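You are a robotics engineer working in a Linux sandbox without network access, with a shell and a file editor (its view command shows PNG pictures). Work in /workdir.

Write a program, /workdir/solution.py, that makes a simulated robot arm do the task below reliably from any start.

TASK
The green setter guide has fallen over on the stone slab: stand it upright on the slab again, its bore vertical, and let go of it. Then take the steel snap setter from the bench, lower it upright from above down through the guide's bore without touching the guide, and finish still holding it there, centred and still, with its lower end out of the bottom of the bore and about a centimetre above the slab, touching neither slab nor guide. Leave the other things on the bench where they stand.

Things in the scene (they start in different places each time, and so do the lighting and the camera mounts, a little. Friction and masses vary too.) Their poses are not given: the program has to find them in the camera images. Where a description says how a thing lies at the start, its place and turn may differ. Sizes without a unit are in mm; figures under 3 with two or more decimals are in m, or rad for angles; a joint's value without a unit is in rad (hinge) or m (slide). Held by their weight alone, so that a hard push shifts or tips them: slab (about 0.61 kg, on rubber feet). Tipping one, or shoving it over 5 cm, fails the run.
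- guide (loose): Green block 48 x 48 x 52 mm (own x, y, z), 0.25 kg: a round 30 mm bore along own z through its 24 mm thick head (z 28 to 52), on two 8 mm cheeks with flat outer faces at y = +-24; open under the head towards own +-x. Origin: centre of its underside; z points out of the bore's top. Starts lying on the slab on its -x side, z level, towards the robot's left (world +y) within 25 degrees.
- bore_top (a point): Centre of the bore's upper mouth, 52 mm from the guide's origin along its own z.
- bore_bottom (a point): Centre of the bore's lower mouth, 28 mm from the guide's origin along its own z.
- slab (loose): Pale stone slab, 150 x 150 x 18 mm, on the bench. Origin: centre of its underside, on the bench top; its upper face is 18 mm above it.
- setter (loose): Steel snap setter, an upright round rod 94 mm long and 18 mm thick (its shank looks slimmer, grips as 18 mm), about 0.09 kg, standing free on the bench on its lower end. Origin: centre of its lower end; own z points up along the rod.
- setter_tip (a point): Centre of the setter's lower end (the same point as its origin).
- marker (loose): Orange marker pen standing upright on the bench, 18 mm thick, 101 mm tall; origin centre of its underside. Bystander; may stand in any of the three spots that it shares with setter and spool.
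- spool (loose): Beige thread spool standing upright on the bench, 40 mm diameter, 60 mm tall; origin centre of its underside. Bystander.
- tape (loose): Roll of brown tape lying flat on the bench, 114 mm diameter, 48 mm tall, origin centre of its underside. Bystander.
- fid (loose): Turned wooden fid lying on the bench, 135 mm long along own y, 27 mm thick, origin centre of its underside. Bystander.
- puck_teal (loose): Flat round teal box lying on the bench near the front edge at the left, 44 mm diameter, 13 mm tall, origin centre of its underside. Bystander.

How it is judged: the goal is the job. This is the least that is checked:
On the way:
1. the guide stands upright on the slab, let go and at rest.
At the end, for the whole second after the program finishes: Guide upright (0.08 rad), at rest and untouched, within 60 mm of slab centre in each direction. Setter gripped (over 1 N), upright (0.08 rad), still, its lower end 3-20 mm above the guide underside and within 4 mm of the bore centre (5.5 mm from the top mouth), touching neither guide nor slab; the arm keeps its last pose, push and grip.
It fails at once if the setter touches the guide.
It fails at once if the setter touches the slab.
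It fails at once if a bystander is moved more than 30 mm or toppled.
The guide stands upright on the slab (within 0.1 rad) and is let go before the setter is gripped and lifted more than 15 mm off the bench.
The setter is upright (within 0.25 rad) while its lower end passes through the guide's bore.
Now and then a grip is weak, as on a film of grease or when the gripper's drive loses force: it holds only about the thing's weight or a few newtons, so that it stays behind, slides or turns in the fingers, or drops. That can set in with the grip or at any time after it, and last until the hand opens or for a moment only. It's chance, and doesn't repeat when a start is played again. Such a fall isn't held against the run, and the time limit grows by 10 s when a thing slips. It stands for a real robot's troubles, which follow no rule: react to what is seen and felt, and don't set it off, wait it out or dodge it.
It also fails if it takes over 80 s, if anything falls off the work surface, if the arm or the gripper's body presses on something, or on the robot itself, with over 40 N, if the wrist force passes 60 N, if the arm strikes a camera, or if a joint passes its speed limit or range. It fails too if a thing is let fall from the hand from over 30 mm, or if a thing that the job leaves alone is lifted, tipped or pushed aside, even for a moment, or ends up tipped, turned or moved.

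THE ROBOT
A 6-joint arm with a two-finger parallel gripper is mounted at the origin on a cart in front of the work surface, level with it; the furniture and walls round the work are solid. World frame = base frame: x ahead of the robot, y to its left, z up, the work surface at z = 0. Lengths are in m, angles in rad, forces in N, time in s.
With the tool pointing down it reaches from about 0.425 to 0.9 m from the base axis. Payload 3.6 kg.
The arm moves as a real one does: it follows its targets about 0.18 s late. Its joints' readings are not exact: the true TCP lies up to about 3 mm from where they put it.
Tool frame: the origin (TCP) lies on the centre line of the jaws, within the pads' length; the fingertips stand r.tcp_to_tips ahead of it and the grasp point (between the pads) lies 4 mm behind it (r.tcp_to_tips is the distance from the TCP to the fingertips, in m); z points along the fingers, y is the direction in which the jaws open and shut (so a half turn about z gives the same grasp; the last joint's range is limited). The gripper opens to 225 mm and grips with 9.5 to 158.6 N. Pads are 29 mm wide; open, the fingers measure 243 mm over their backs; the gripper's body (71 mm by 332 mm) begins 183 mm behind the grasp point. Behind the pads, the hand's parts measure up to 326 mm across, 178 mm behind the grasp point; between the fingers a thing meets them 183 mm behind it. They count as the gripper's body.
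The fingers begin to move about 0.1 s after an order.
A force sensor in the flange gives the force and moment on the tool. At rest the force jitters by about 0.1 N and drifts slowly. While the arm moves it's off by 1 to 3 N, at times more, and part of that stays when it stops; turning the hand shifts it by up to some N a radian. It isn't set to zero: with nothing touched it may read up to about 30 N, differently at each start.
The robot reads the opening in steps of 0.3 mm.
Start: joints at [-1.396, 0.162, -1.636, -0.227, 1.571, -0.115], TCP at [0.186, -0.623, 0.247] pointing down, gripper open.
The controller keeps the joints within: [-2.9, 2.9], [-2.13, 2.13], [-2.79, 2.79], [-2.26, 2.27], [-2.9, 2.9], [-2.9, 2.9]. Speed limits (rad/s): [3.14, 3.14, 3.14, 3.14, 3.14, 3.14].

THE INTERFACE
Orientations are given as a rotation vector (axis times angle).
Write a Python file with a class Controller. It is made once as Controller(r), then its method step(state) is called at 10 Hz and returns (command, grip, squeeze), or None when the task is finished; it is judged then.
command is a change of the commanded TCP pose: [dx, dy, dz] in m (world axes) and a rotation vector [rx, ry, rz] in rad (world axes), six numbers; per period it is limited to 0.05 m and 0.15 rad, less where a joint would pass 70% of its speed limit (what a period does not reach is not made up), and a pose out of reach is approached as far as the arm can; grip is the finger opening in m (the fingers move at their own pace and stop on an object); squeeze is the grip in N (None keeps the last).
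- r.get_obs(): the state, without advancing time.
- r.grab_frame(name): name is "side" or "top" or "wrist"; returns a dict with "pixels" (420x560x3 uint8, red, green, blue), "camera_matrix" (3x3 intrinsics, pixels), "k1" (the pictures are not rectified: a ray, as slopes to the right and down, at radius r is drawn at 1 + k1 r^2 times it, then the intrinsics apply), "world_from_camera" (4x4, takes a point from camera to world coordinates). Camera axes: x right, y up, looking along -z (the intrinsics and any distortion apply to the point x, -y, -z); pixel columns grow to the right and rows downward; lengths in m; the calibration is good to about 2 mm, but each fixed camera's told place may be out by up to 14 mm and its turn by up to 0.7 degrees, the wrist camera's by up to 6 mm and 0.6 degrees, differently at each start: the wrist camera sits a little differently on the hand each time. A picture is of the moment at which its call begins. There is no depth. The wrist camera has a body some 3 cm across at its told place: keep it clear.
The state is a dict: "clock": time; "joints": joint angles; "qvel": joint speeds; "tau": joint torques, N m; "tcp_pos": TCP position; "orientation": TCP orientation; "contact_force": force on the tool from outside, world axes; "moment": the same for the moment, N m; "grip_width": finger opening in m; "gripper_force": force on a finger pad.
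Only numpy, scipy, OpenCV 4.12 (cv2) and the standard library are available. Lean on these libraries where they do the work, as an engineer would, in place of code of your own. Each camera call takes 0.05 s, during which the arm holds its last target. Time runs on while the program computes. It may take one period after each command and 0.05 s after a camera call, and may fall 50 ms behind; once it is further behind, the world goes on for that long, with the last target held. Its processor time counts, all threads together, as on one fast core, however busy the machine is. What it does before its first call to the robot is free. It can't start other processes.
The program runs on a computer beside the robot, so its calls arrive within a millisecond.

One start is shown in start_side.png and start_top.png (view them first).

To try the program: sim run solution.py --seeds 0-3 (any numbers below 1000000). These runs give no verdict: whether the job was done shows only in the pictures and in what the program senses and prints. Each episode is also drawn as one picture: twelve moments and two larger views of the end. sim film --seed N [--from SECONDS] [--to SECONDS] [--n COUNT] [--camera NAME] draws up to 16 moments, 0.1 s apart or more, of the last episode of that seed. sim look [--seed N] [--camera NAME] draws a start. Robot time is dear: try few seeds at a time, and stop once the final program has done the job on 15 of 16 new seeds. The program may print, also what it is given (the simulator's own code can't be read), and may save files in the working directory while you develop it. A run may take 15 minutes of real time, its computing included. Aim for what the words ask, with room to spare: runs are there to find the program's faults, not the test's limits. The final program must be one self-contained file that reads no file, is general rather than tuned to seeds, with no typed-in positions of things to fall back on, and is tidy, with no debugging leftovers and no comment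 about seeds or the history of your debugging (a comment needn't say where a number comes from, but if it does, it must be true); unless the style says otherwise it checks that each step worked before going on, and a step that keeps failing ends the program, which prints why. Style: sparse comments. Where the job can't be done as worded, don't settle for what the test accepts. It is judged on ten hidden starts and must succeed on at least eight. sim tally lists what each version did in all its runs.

View /workdir/start_side.png

View /workdir/start_top.png

```bash
cd /workdir; ls -la; sim --help; nproc; python3 -c "import cv2,scipy,numpy,sys;print(cv2.__version__,scipy.__version__,numpy.__version__,sys.version)"
```

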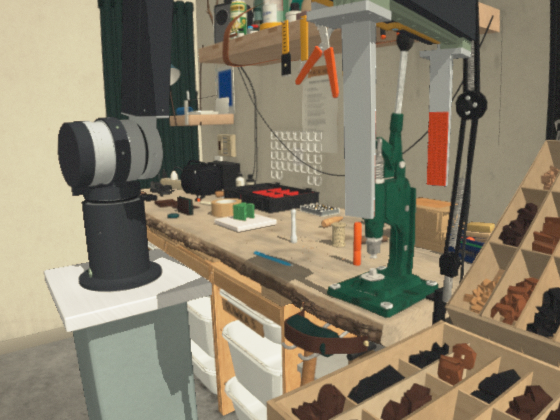

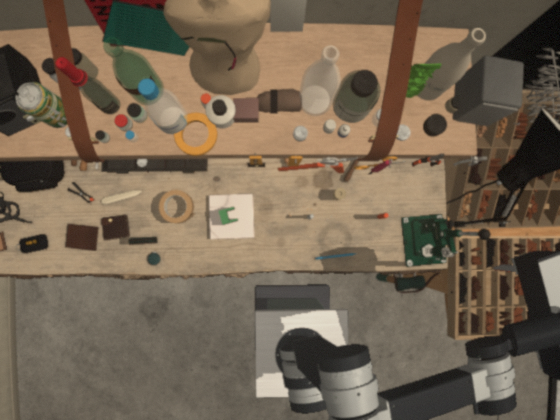

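```text
total 720
drwxr-xr-x  3 agent agent   4096 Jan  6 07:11 .
drwxr-xr-x 23 root  root    4096 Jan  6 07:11 ..
drwxr-xr-x  2 agent agent   4096 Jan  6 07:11 pics
-rw-r--r--  1 agent agent 379041 Jan  1  1970 start_side.png
-rw-r--r--  1 agent agent 340885 Jan  1  1970 start_top.png
usage: sim [-h] {run,look,film,tally} ...

positional arguments:
  {run,look,film,tally}

options:
  -h, --help            show this help message and exit
4
4.12.0 1.16.1 2.3.5 3.13.15 (main, Aug  5 2026, 12:25:43) [GCC 15.3.0]
```

```bash
cd /workdir; for c in run look film tally; do sim $c --help; done; ls pics; sim look --seed 0 --camera wrist; sim look --seed 1; ls pics
```

```text
usage: sim run [-h] [--seeds SEEDS] [--film] program

positional arguments:
  program

options:
  -h, --help     show this help message and exit
  --seeds SEEDS
  --film
usage: sim look [-h] [--seed SEED] [--camera CAMERA]

options:
  -h, --help       show this help message and exit
  --seed SEED
  --camera CAMERA
usage: sim film [-h] [--seed SEED] [--from START] [--to STOP] [--n N]
                [--camera CAMERA]

options:
  -h, --help       show this help message and exit
  --seed SEED
  --from START
  --to STOP
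  --n N
  --camera CAMERA
usage: sim tally [-h] [program]

positional arguments:
  program

options:
  -h, --help  show this help message and exit
picture: /workdir/pics/look_1.png
picture: /workdir/pics/look_2.png
look_1.png
look_2.png
```

View /workdir/pics/look_1.png

View /workdir/pics/look_2.png

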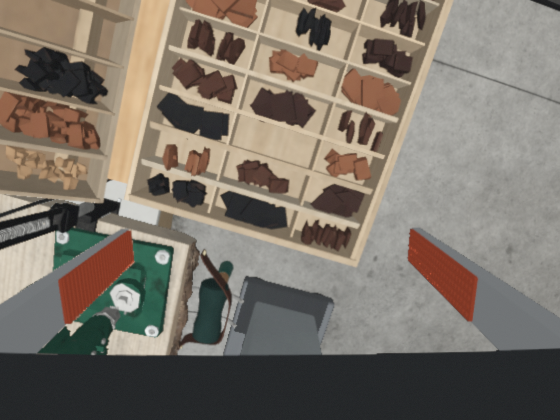

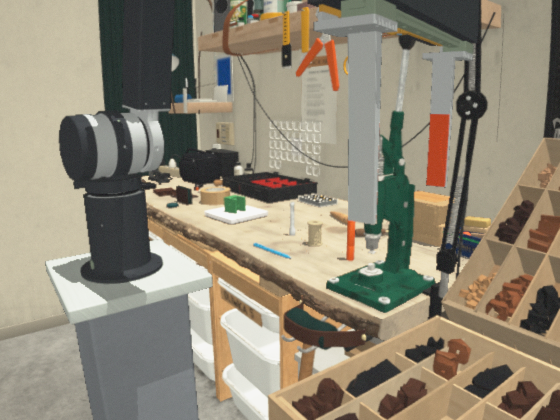

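```bash
cd /workdir; mkdir -p d; cat > probe.py <<'E'
import numpy as np, pickle, time, os
class Controller:
    def __init__(s,r):
        s.r=r
        print([a for a in dir(r) if not a.startswith('_')], r.tcp_to_tips)
        o=r.get_obs(); print(o)
        fr={n:r.grab_frame(n) for n in ('side','top','wrist')}
        for n,f in fr.items(): print(n,{k:v for k,v in f.items() if k!='pixels'})
        pickle.dump((o,fr),open('/workdir/d/probe_%d.pkl'%len(os.listdir('/workdir/d')),'wb'))
    def step(s,st): return None
E
sim run probe.py --seeds 0-2; ls d; sim tally
```

```text
seed 0: ran (1.45 s)
  peaks (forces smoothed over 0.04 s; joint_speed as a share of its limit): {'wrist_N': 0.29, 'joint_speed': 0.0}
  printed:
    ['Unreachable', 'get_obs', 'grab_frame', 'tcp_to_tips'] 0.008
    {'clock': 0.0, 'joints': array([-1.39632194,  0.16183046, -1.63626658, -0.2264169 ,  1.57079951,
           -0.11535591]), 'qvel': array([ 0.00091831, -0.00057972, -0.00177538, -0.00114654, -0.00168177,
           -0.0002012 ]), 'tau': array([ 5.49665377e-03, -5.09418004e+01,  4.07875439e+01, -1.10728685e+01,
            3.74593933e-03,  2.44876094e-03]), 'tcp_pos': array([ 0.18569611, -0.62264715,  0.24605513]), 'orientation': array([-2.51846360e+00,  1.87699798e+00,  1.00661438e-03]), 'contact_force': array([  6.84553913,  13.23291419, -22.16996511]), 'moment': array([ 0.45323525, -0.02018195,  0.1294459 ]), 'gripper_force': 0.0, 'grip_width': 0.224924}
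    side {'camera_matrix': array([[425.43189681,   0.        , 279.72846086],
           [  0.        , 425.43189681, 208.16858667],
           [  0.        ,   0.        ,   1.        ]]), 'k1': -0.12559304988563208, 'world_from_camera': array([[ 0.80200809,  0.14665605, -0.57902938, -0.24854844],
           [-0.59660812,  0.14959534, -0.78846686, -0.94685727],
           [-0.02901334,  0.97781043,  0.20747286,  0.32593498],
           [ 0.        ,  0.        ,  0.        ,  1.        ]])}
    top {'camera_matrix': array([[511.6120571 ,   0.        , 276.92268085],
           [  0.        , 511.6120571 , 195.93529747],
           [  0.        ,   0.        ,   1.        ]]), 'k1': -0.16835209717353627, 'world_from_camera': array([[-3.00566565e-03,  9.97709100e-01, -6.75834168e-02,
             4.18333574e-01],
           [-9.99995301e-01, -2.95797307e-03,  8.05743138e-04,
             1.19593291e-01],
           [ 6.03987335e-04,  6.75855209e-02,  9.97713302e-01,
             1.73238555e+00],
           [ 0.00000000e+00,  0.00000000e+00,  0.00000000e+00,
             1.00000000e+00]])}
    wrist {'camera_matrix': array([[375.32751569,   0.        , 277.15885923],
           [  0.        , 375.32751569, 210.21077219],
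           [  0.        ,   0.        ,   1.        ]]), 'k1': -0.050783502872453694, 'world_from_camera': array([[-9.58307935e-01,  2.78730436e-01,  6.28907450e-02,
             2.05033770e-01],
           [-2.85737122e-01, -9.34462981e-01, -2.12445840e-01,
            -7.12213104e-01],
           [-4.46048618e-04, -2.21558755e-01,  9.75146922e-01,
             5.31306169e-01],
           [ 0.00000000e+00,  0.00000000e+00,  0.00000000e+00,
             1.00000000e+00]])}
seed 1: ran (1.45 s)
  peaks (forces smoothed over 0.04 s; joint_speed as a share of its limit): {'wrist_N': 0.29, 'joint_speed': 0.0}
  printed:
    ['Unreachable', 'get_obs', 'grab_frame', 'tcp_to_tips'] 0.008
    {'clock': 0.0, 'joints': array([-1.39629576,  0.16185445, -1.63630308, -0.22644296,  1.57080691,
           -0.11528667]), 'qvel': array([-0.00025013,  0.00024395, -0.00152618, -0.00051364,  0.00156964,
            0.00127311]), 'tau': array([ 6.85190498e-03, -5.09499956e+01,  4.07906371e+01, -1.10719404e+01,
            1.06519979e-02,  5.76875574e-03]), 'tcp_pos': array([ 0.18571386, -0.6226343 ,  0.24602488]), 'orientation': array([-2.51839994e+00,  1.87703489e+00,  1.03804652e-03]), 'contact_force': array([  1.99153836, -12.56128746,  -5.71536738]), 'moment': array([ 0.04622593, -0.00138435,  0.0409951 ]), 'gripper_force': 0.0, 'grip_width': 0.224924}
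    side {'camera_matrix': array([[425.43189681,   0.        , 279.72846086],
           [  0.        , 425.43189681, 208.16858667],
           [  0.        ,   0.        ,   1.        ]]), 'k1': -0.12559304988563208, 'world_from_camera': array([[ 0.80480955,  0.15235513, -0.57364581, -0.23074295],
           [-0.59341987,  0.18766726, -0.7827093 , -0.94269727],
           [-0.01159525,  0.97034474,  0.24144696,  0.35009895],
           [ 0.        ,  0.        ,  0.        ,  1.        ]])}
    top {'camera_matrix': array([[511.6120571 ,   0.        , 276.92268085],
           [  0.        , 511.6120571 , 195.93529747],
           [  0.        ,   0.        ,   1.        ]]), 'k1': -0.16835209717353627, 'world_from_camera': array([[-1.90153449e-02,  9.98619933e-01, -4.89555616e-02,
             4.08215593e-01],
           [-9.99817465e-01, -1.90835108e-02, -9.25336970e-04,
             1.11922571e-01],
           [-1.85830393e-03,  4.89290299e-02,  9.98800529e-01,
             1.72154984e+00],
           [ 0.00000000e+00,  0.00000000e+00,  0.00000000e+00,
             1.00000000e+00]])}
    wrist {'camera_matrix': array([[375.32751569,   0.        , 277.15885923],
           [  0.        , 375.32751569, 210.21077219],
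           [  0.        ,   0.        ,   1.        ]]), 'k1': -0.050783502872453694, 'world_from_camera': array([[-9.58307935e-01,  2.78730436e-01,  6.28907450e-02,
             2.05038065e-01],
           [-2.85737122e-01, -9.34462981e-01, -2.12445840e-01,
            -7.12212351e-01],
           [-4.46048618e-04, -2.21558755e-01,  9.75146922e-01,
             5.31304037e-01],
           [ 0.00000000e+00,  0.00000000e+00,  0.00000000e+00,
             1.00000000e+00]])}
seed 2: ran (1.45 s)
  peaks (forces smoothed over 0.04 s; joint_speed as a share of its limit): {'wrist_N': 0.29, 'joint_speed': 0.0}
  printed:
    ['Unreachable', 'get_obs', 'grab_frame', 'tcp_to_tips'] 0.008
    {'clock': 0.0, 'joints': array([-1.39626053,  0.16185535, -1.63628625, -0.22641935,  1.57077843,
           -0.11526567]), 'qvel': array([-0.00046083, -0.00081099,  0.00099117,  0.00016631,  0.00075092,
           -0.00144361]), 'tau': array([ 5.51910492e-03, -5.09555045e+01,  4.07872997e+01, -1.10729931e+01,
            4.31301938e-03, -4.55289696e-03]), 'tcp_pos': array([ 0.18572492, -0.62262836,  0.24602832]), 'orientation': array([-2.51842571e+00,  1.87702620e+00,  1.07752838e-03]), 'contact_force': array([ -0.51114569,  -4.83105936, -19.01128447]), 'moment': array([ 0.09065554, -0.28866301,  0.07305268]), 'gripper_force': 0.0, 'grip_width': 0.224924}
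    side {'camera_matrix': array([[425.43189681,   0.        , 279.72846086],
           [  0.        , 425.43189681, 208.16858667],
           [  0.        ,   0.        ,   1.        ]]), 'k1': -0.12559304988563208, 'world_from_camera': array([[ 0.81265388,  0.13077139, -0.56788424, -0.22345067],
           [-0.58247614,  0.15258972, -0.79839709, -0.94282154],
           [-0.0177542 ,  0.97959952,  0.20017384,  0.34660097],
           [ 0.        ,  0.        ,  0.        ,  1.        ]])}
    top {'camera_matrix': array([[511.6120571 ,   0.        , 276.92268085],
           [  0.        , 511.6120571 , 195.93529747],
           [  0.        ,   0.        ,   1.        ]]), 'k1': -0.16835209717353627, 'world_from_camera': array([[-0.03065625,  0.99706876, -0.07010055,  0.40150065],
           [-0.99950651, -0.03106072, -0.00468685,  0.10057216],
           [-0.00685048,  0.06992228,  0.99752892,  1.75935681],
           [ 0.        ,  0.        ,  0.        ,  1.        ]])}
    wrist {'camera_matrix': array([[375.32751569,   0.        , 277.15885923],
           [  0.        , 375.32751569, 210.21077219],
           [  0.        ,   0.        ,   1.        ]]), 'k1': -0.050783502872453694, 'world_from_camera': array([[-9.58307935e-01,  2.78730436e-01,  6.28907450e-02,
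             2.05042850e-01],
           [-2.85737122e-01, -9.34462981e-01, -2.12445840e-01,
            -7.12211554e-01],
           [-4.46048618e-04, -2.21558755e-01,  9.75146922e-01,
             5.31301706e-01],
           [ 0.00000000e+00,  0.00000000e+00,  0.00000000e+00,
             1.00000000e+00]])}
3 run
probe_0.pkl
probe_1.pkl
probe_2.pkl
version 1, probe.py: 3 runs, on seeds 0-2; peak wrist force 0 N, highest fall 0 mm, largest shift of a thing to be left alone 0 mm
The program as it stands hasn't run.
```

```bash
cd /workdir; cat > u.py <<'E'
import numpy as np, pickle, cv2
from scipy.spatial.transform import Rotation as Rot
np.set_printoptions(precision=4,suppress=True,linewidth=150)
def proj(f,P):
    P=np.atleast_2d(P);T=f['world_from_camera'];c=(P-T[:3,3])@T[:3,:3]
    s=np.c_[c[:,0]/-c[:,2],c[:,1]/c[:,2]]
    s=s*(1+f['k1']*(s**2).sum(1))[:,None];K=f['camera_matrix']
    return s*[K[0,0],K[1,1]]+K[:2,2]
def ray(f,uv):
    uv=np.atleast_2d(np.array(uv,float));K=f['camera_matrix'];d=(uv-K[:2,2])/[K[0,0],K[1,1]];s=d.copy()
    for _ in range(20): s=d/(1+f['k1']*(s**2).sum(1))[:,None]
    return np.c_[s[:,0],-s[:,1],-np.ones(len(s))]@f['world_from_camera'][:3,:3].T
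def onz(f,uv,z):
    d=ray(f,uv);o=f['world_from_camera'][:3,3];return o+d*((z-o[2])/d[:,2])[:,None]
def tri(fs,uvs):
    A=0;b=0
    for f,uv in zip(fs,uvs):
        d=ray(f,uv)[0];d/=np.linalg.norm(d);M=np.eye(3)-np.outer(d,d);A=A+M;b=b+M@f['world_from_camera'][:3,3]
    return np.linalg.solve(A,b)
def save(n,im): cv2.imwrite(n,im[:,:,::-1])
E
cat > a.py <<'E'
from u import *
rows=[]
for i in range(3):
    o,fr=pickle.load(open(f'd/probe_{i}.pkl','rb'))
    rows.append(np.hstack([cv2.resize(fr['top']['pixels'][150:290,130:470],None,fx=3,fy=3,interpolation=cv2.INTER_CUBIC),cv2.resize(fr['side']['pixels'][160:300,180:420],None,fx=3,fy=3,interpolation=cv2.INTER_CUBIC)]))
save('v.png',np.vstack(rows))
o,fr=pickle.load(open(f'd/probe_0.pkl','rb'))
R=Rot.from_rotvec(o['orientation']).as_matrix();T=fr['wrist']['world_from_camera']
print(R);print(R.T@(T[:3,3]-o['tcp_pos']));print(R.T@T[:3,:3])
for k in ('top','side','wrist'): save(k+'.png',cv2.resize(fr[k]['pixels'],None,fx=2.5,fy=2.5,interpolation=cv2.INTER_CUBIC))
E
python3 a.py
```

View /workdir/v.png

View /workdir/top.png

View /workdir/side.png

```text
[[ 0.2857 -0.9583 -0.0001]
 [-0.9583 -0.2857  0.0009]
 [-0.0009 -0.0001 -1.    ]]
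[ 0.0911  0.007  -0.2854]
[[-0.      0.9753  0.2207]
 [ 1.     -0.0001  0.0003]
 [ 0.0003  0.2207 -0.9753]]
```

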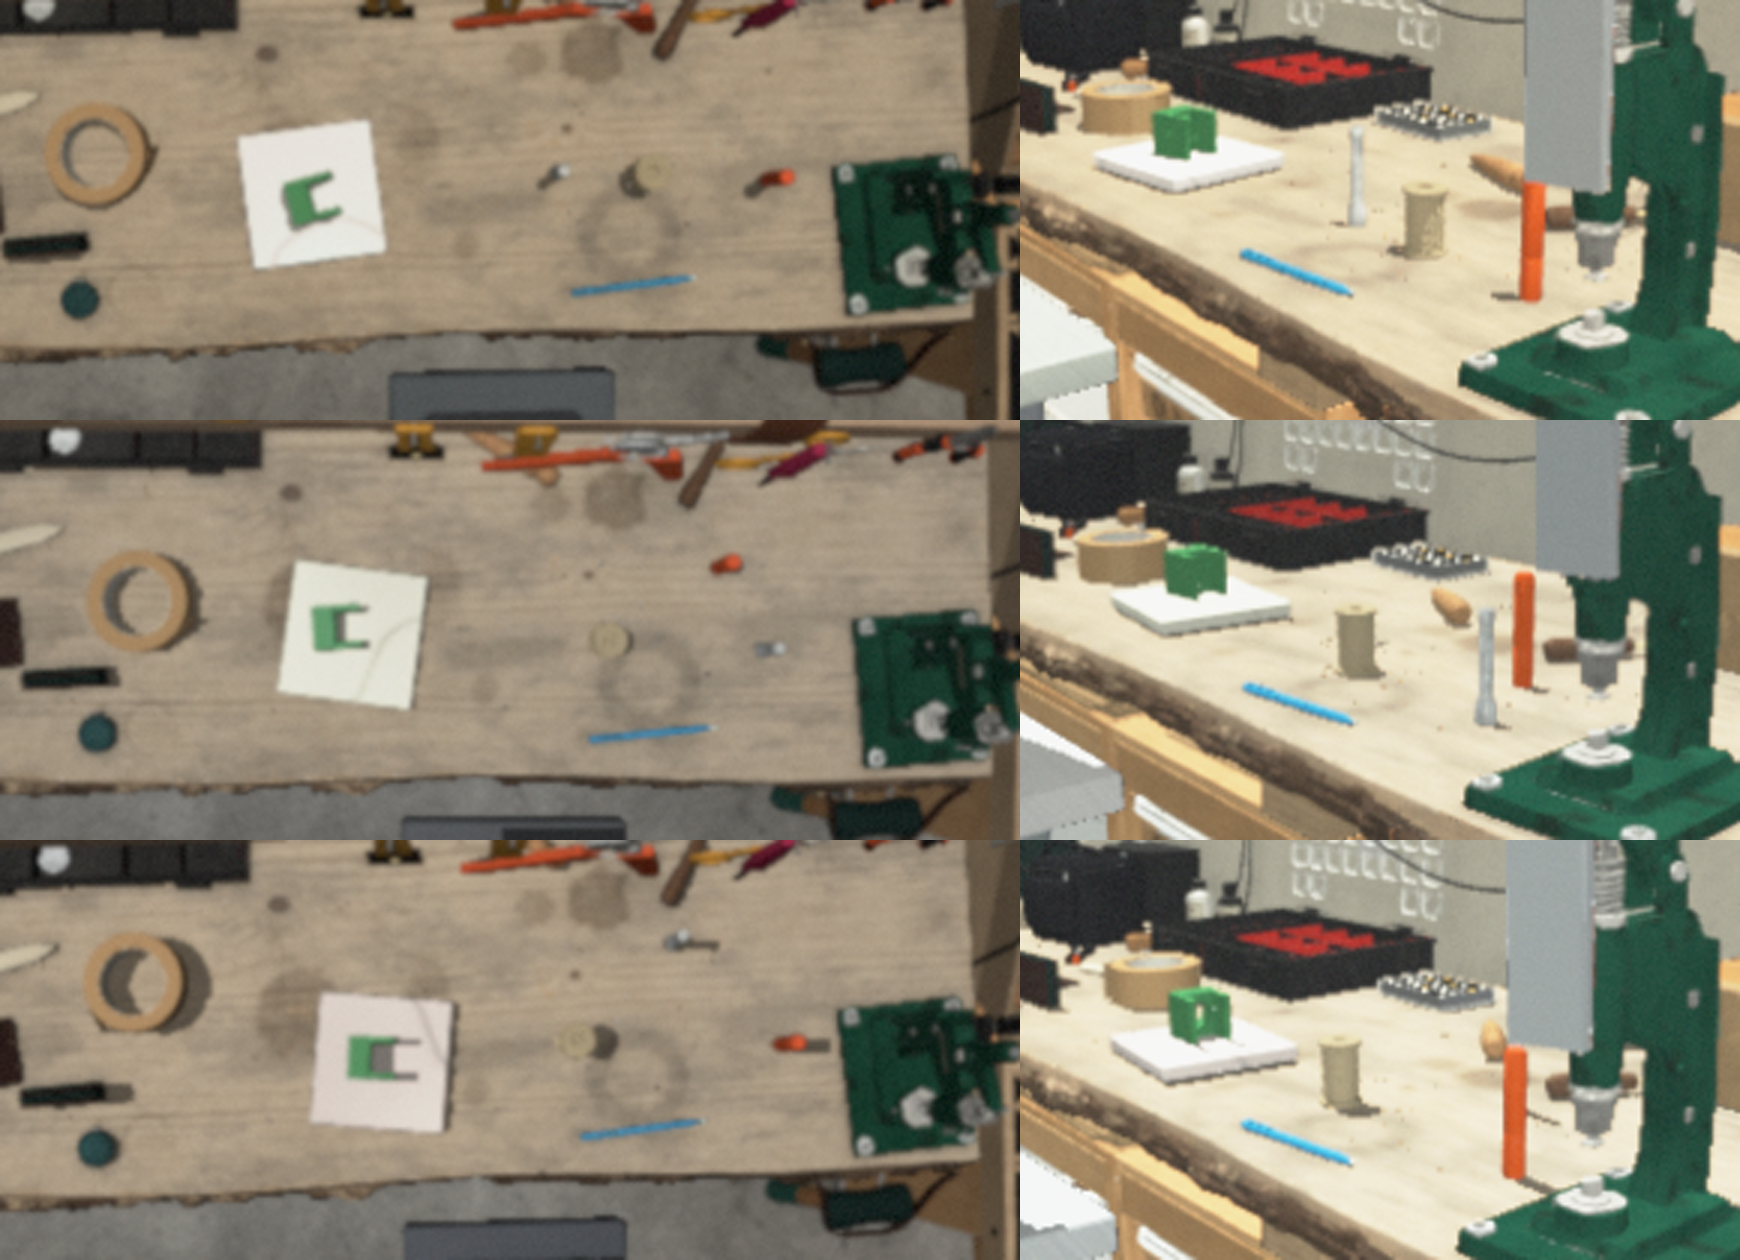

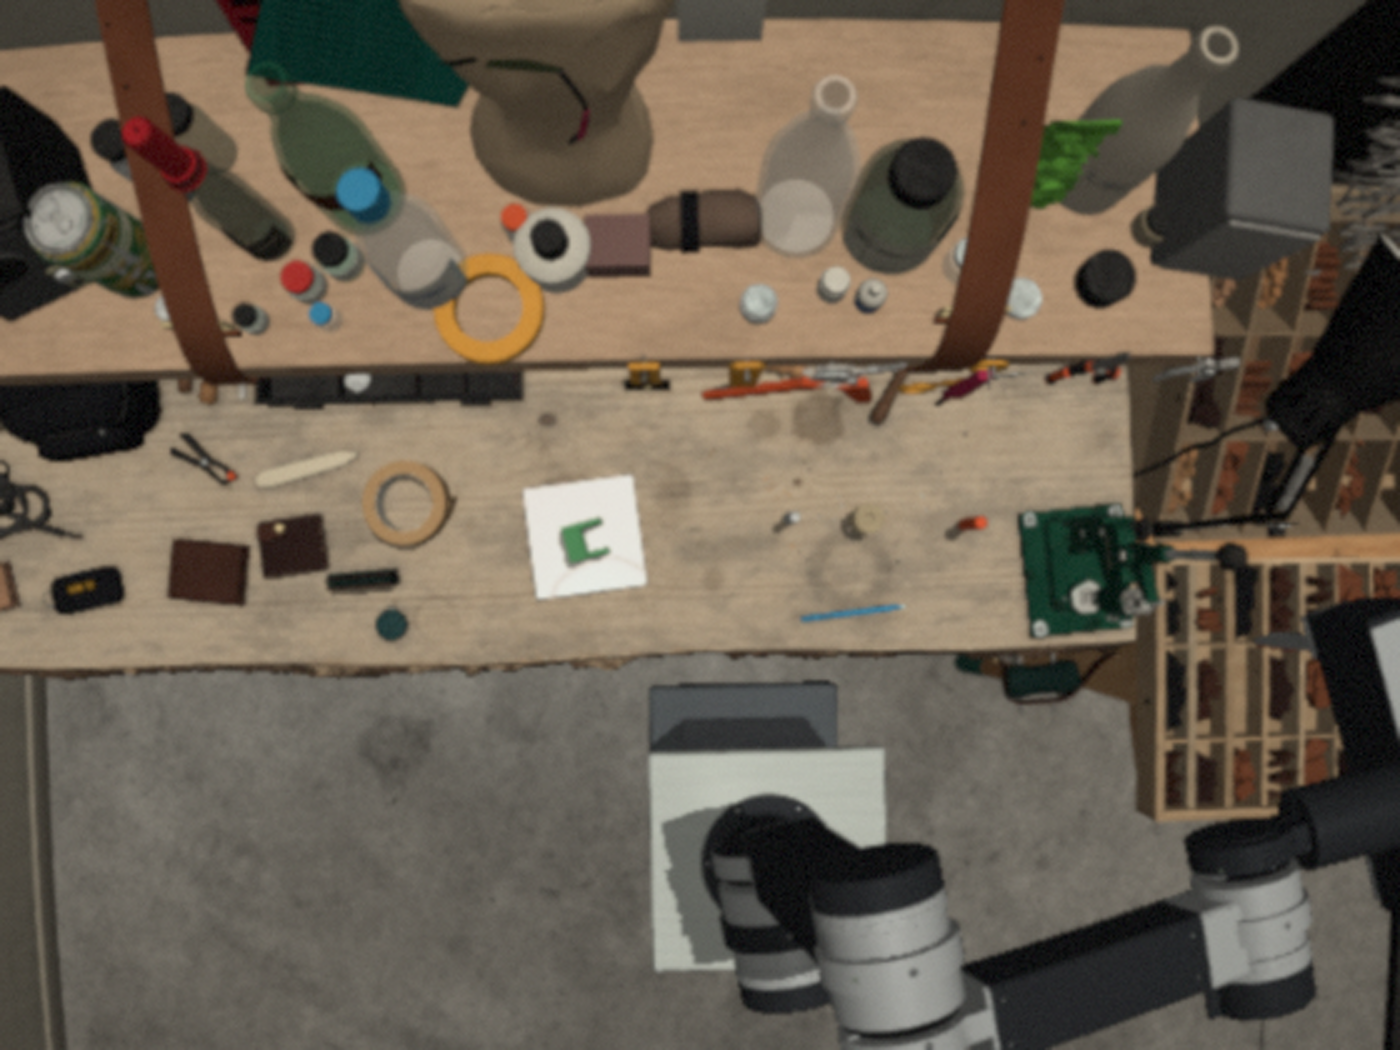

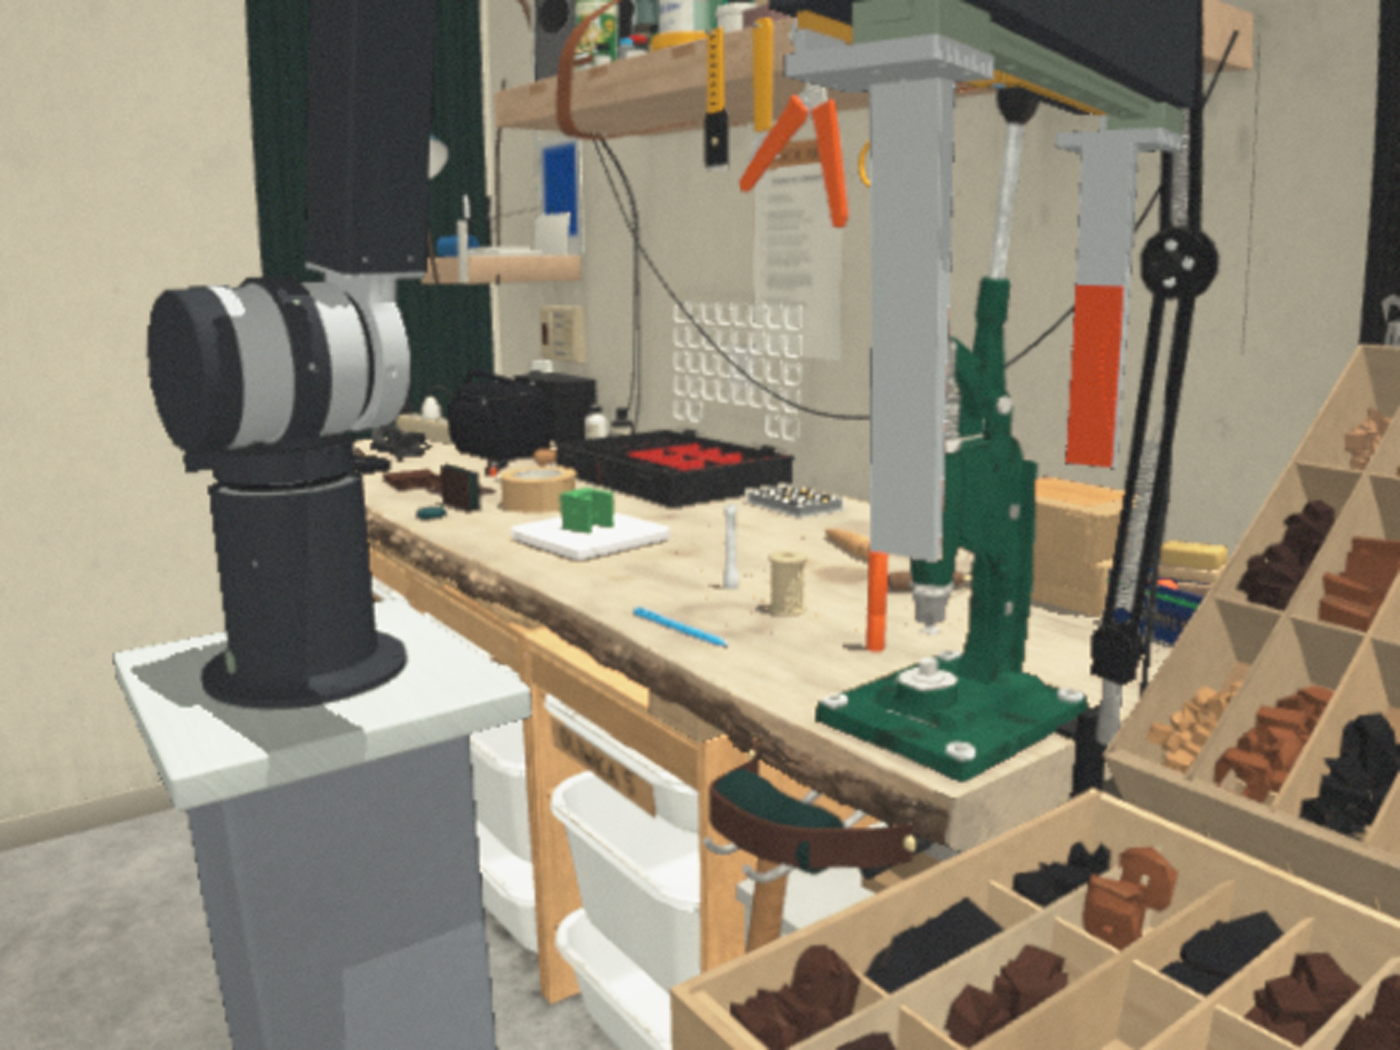

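```bash
cd /workdir; cat > a.py <<'E'
from u import *
o,fr=pickle.load(open(f'd/probe_0.pkl','rb'))
t,s=fr['top'],fr['side']
def T(n,a,b):
    a=(np.array(a)+.5)/2.5-.5;b=(np.array(b)+.5)/2.5-.5
    P=tri([t,s],[a,b]);print(n,P,proj(t,P)-a,proj(s,P)-b)
def Z(n,a,z): print(n,onz(t,(np.array(a)+.5)/2.5-.5,z))
T('knob',(1232,556),(1017,103))
T('setter top',(793,518),(730,508))
T('guide',(583,540),(587,492))
T('plier tip',(705,395),(745,188))
T('plier tip2',(866,395),(841,222))
T('ruler',(645,385),(716,165))
T('strap',(225,378),(570,130))
T('press bolt',(1040,628),(836,698))
T('press bolt',(1030,520),(948,655))
T('press ram',(1130,600),(935,420))
Z('tape',(405,503),.048);Z('puck',(392,625),.013);Z('slab',(585,537),.018);Z('edge',(700,655),0);Z('spool',(866,520),.06);Z('marker',(980,522),.1);Z('black',(362,580),.05);Z('tray',(400,403),.05)
for z in (.55,.6,.65): Z('shelf',(600,365),z)
for i in range(3):
    o,fr=pickle.load(open(f'd/probe_{i}.pkl','rb'))
    for p in [[(562,172,.094),(648,175,.06),(787,177,.1),(312,197,.06)],[(778,648-420,.094),(610,640-420,.06),(733,563-420,.1),(340,627-420,.06)],[(682,938-840,.094),(577,1040-840,.06),(797,1043-840,.1),(382,1058-840,.06)]][i]:
        print(i,onz(fr['top'],(130+p[0]/3-.33,150+p[1]/3-.33),p[2]))
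E
python3 a.py
```

```text
knob [ 0.3991 -0.447   0.4538] [[ 3.792 -2.52 ]] [[-6.3622  2.365 ]]
setter top [ 0.4639 -0.0243  0.0773] [[ 2.9378 -4.0591]] [[-5.7843  0.4288]]
guide [0.4414 0.2505 0.0532] [[ 2.3386 -4.1133]] [[-4.7225  0.004 ]]
plier tip [0.58   0.0898 0.4312] [[ 3.5953 -4.6315]] [[-4.9581  0.5776]]
plier tip2 [ 0.5799 -0.0796  0.3856] [[ 3.1523 -3.3856]] [[-4.4674  0.8564]]
ruler [0.5858 0.1509 0.4633] [[ 3.0824 -4.188 ]] [[-4.1464  0.403 ]]
strap [0.5975 0.544  0.5488] [[ 4.0662 -7.1151]] [[-5.0875 -0.243 ]]
press bolt [ 0.308  -0.3632  0.0062] [[ 2.8658 -3.3656]] [[-7.4747  0.7664]]
press bolt [ 0.4536 -0.3543  0.0042] [[ 3.0543 -2.9988]] [[-6.5295  0.9623]]
press ram [ 0.3515 -0.4153  0.2301] [[ 3.8582 -3.5394]] [[-8.403   1.6394]]
tape [[0.4811 0.4944 0.048 ]]
puck [[0.3185 0.5222 0.013 ]]
slab [[0.4325 0.2587 0.018 ]]
edge [[0.2714 0.1084 0.    ]]
spool [[ 0.447  -0.1111  0.06  ]]
marker [[ 0.4405 -0.2526  0.1   ]]
black [[0.3803 0.553  0.05  ]]
tray [[0.6139 0.4999 0.05  ]]
shelf [[0.5834 0.1968 0.55  ]]
shelf [[0.576  0.1931 0.6   ]]
shelf [[0.5685 0.1895 0.65  ]]
0 [[ 0.4503 -0.0135  0.094 ]]
0 [[ 0.446  -0.1097  0.06  ]]
0 [[ 0.4399 -0.2535  0.1   ]]
0 [[0.4292 0.2552 0.06  ]]
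1 [[ 0.4321 -0.243   0.094 ]]
1 [[ 0.4423 -0.065   0.06  ]]
1 [[ 0.5235 -0.1941  0.1   ]]
1 [[0.4574 0.2294 0.06  ]]
2 [[ 0.555  -0.1555  0.094 ]]
2 [[ 0.4483 -0.0391  0.06  ]]
2 [[ 0.436  -0.2762  0.1   ]]
2 [[0.4351 0.1774 0.06  ]]
```

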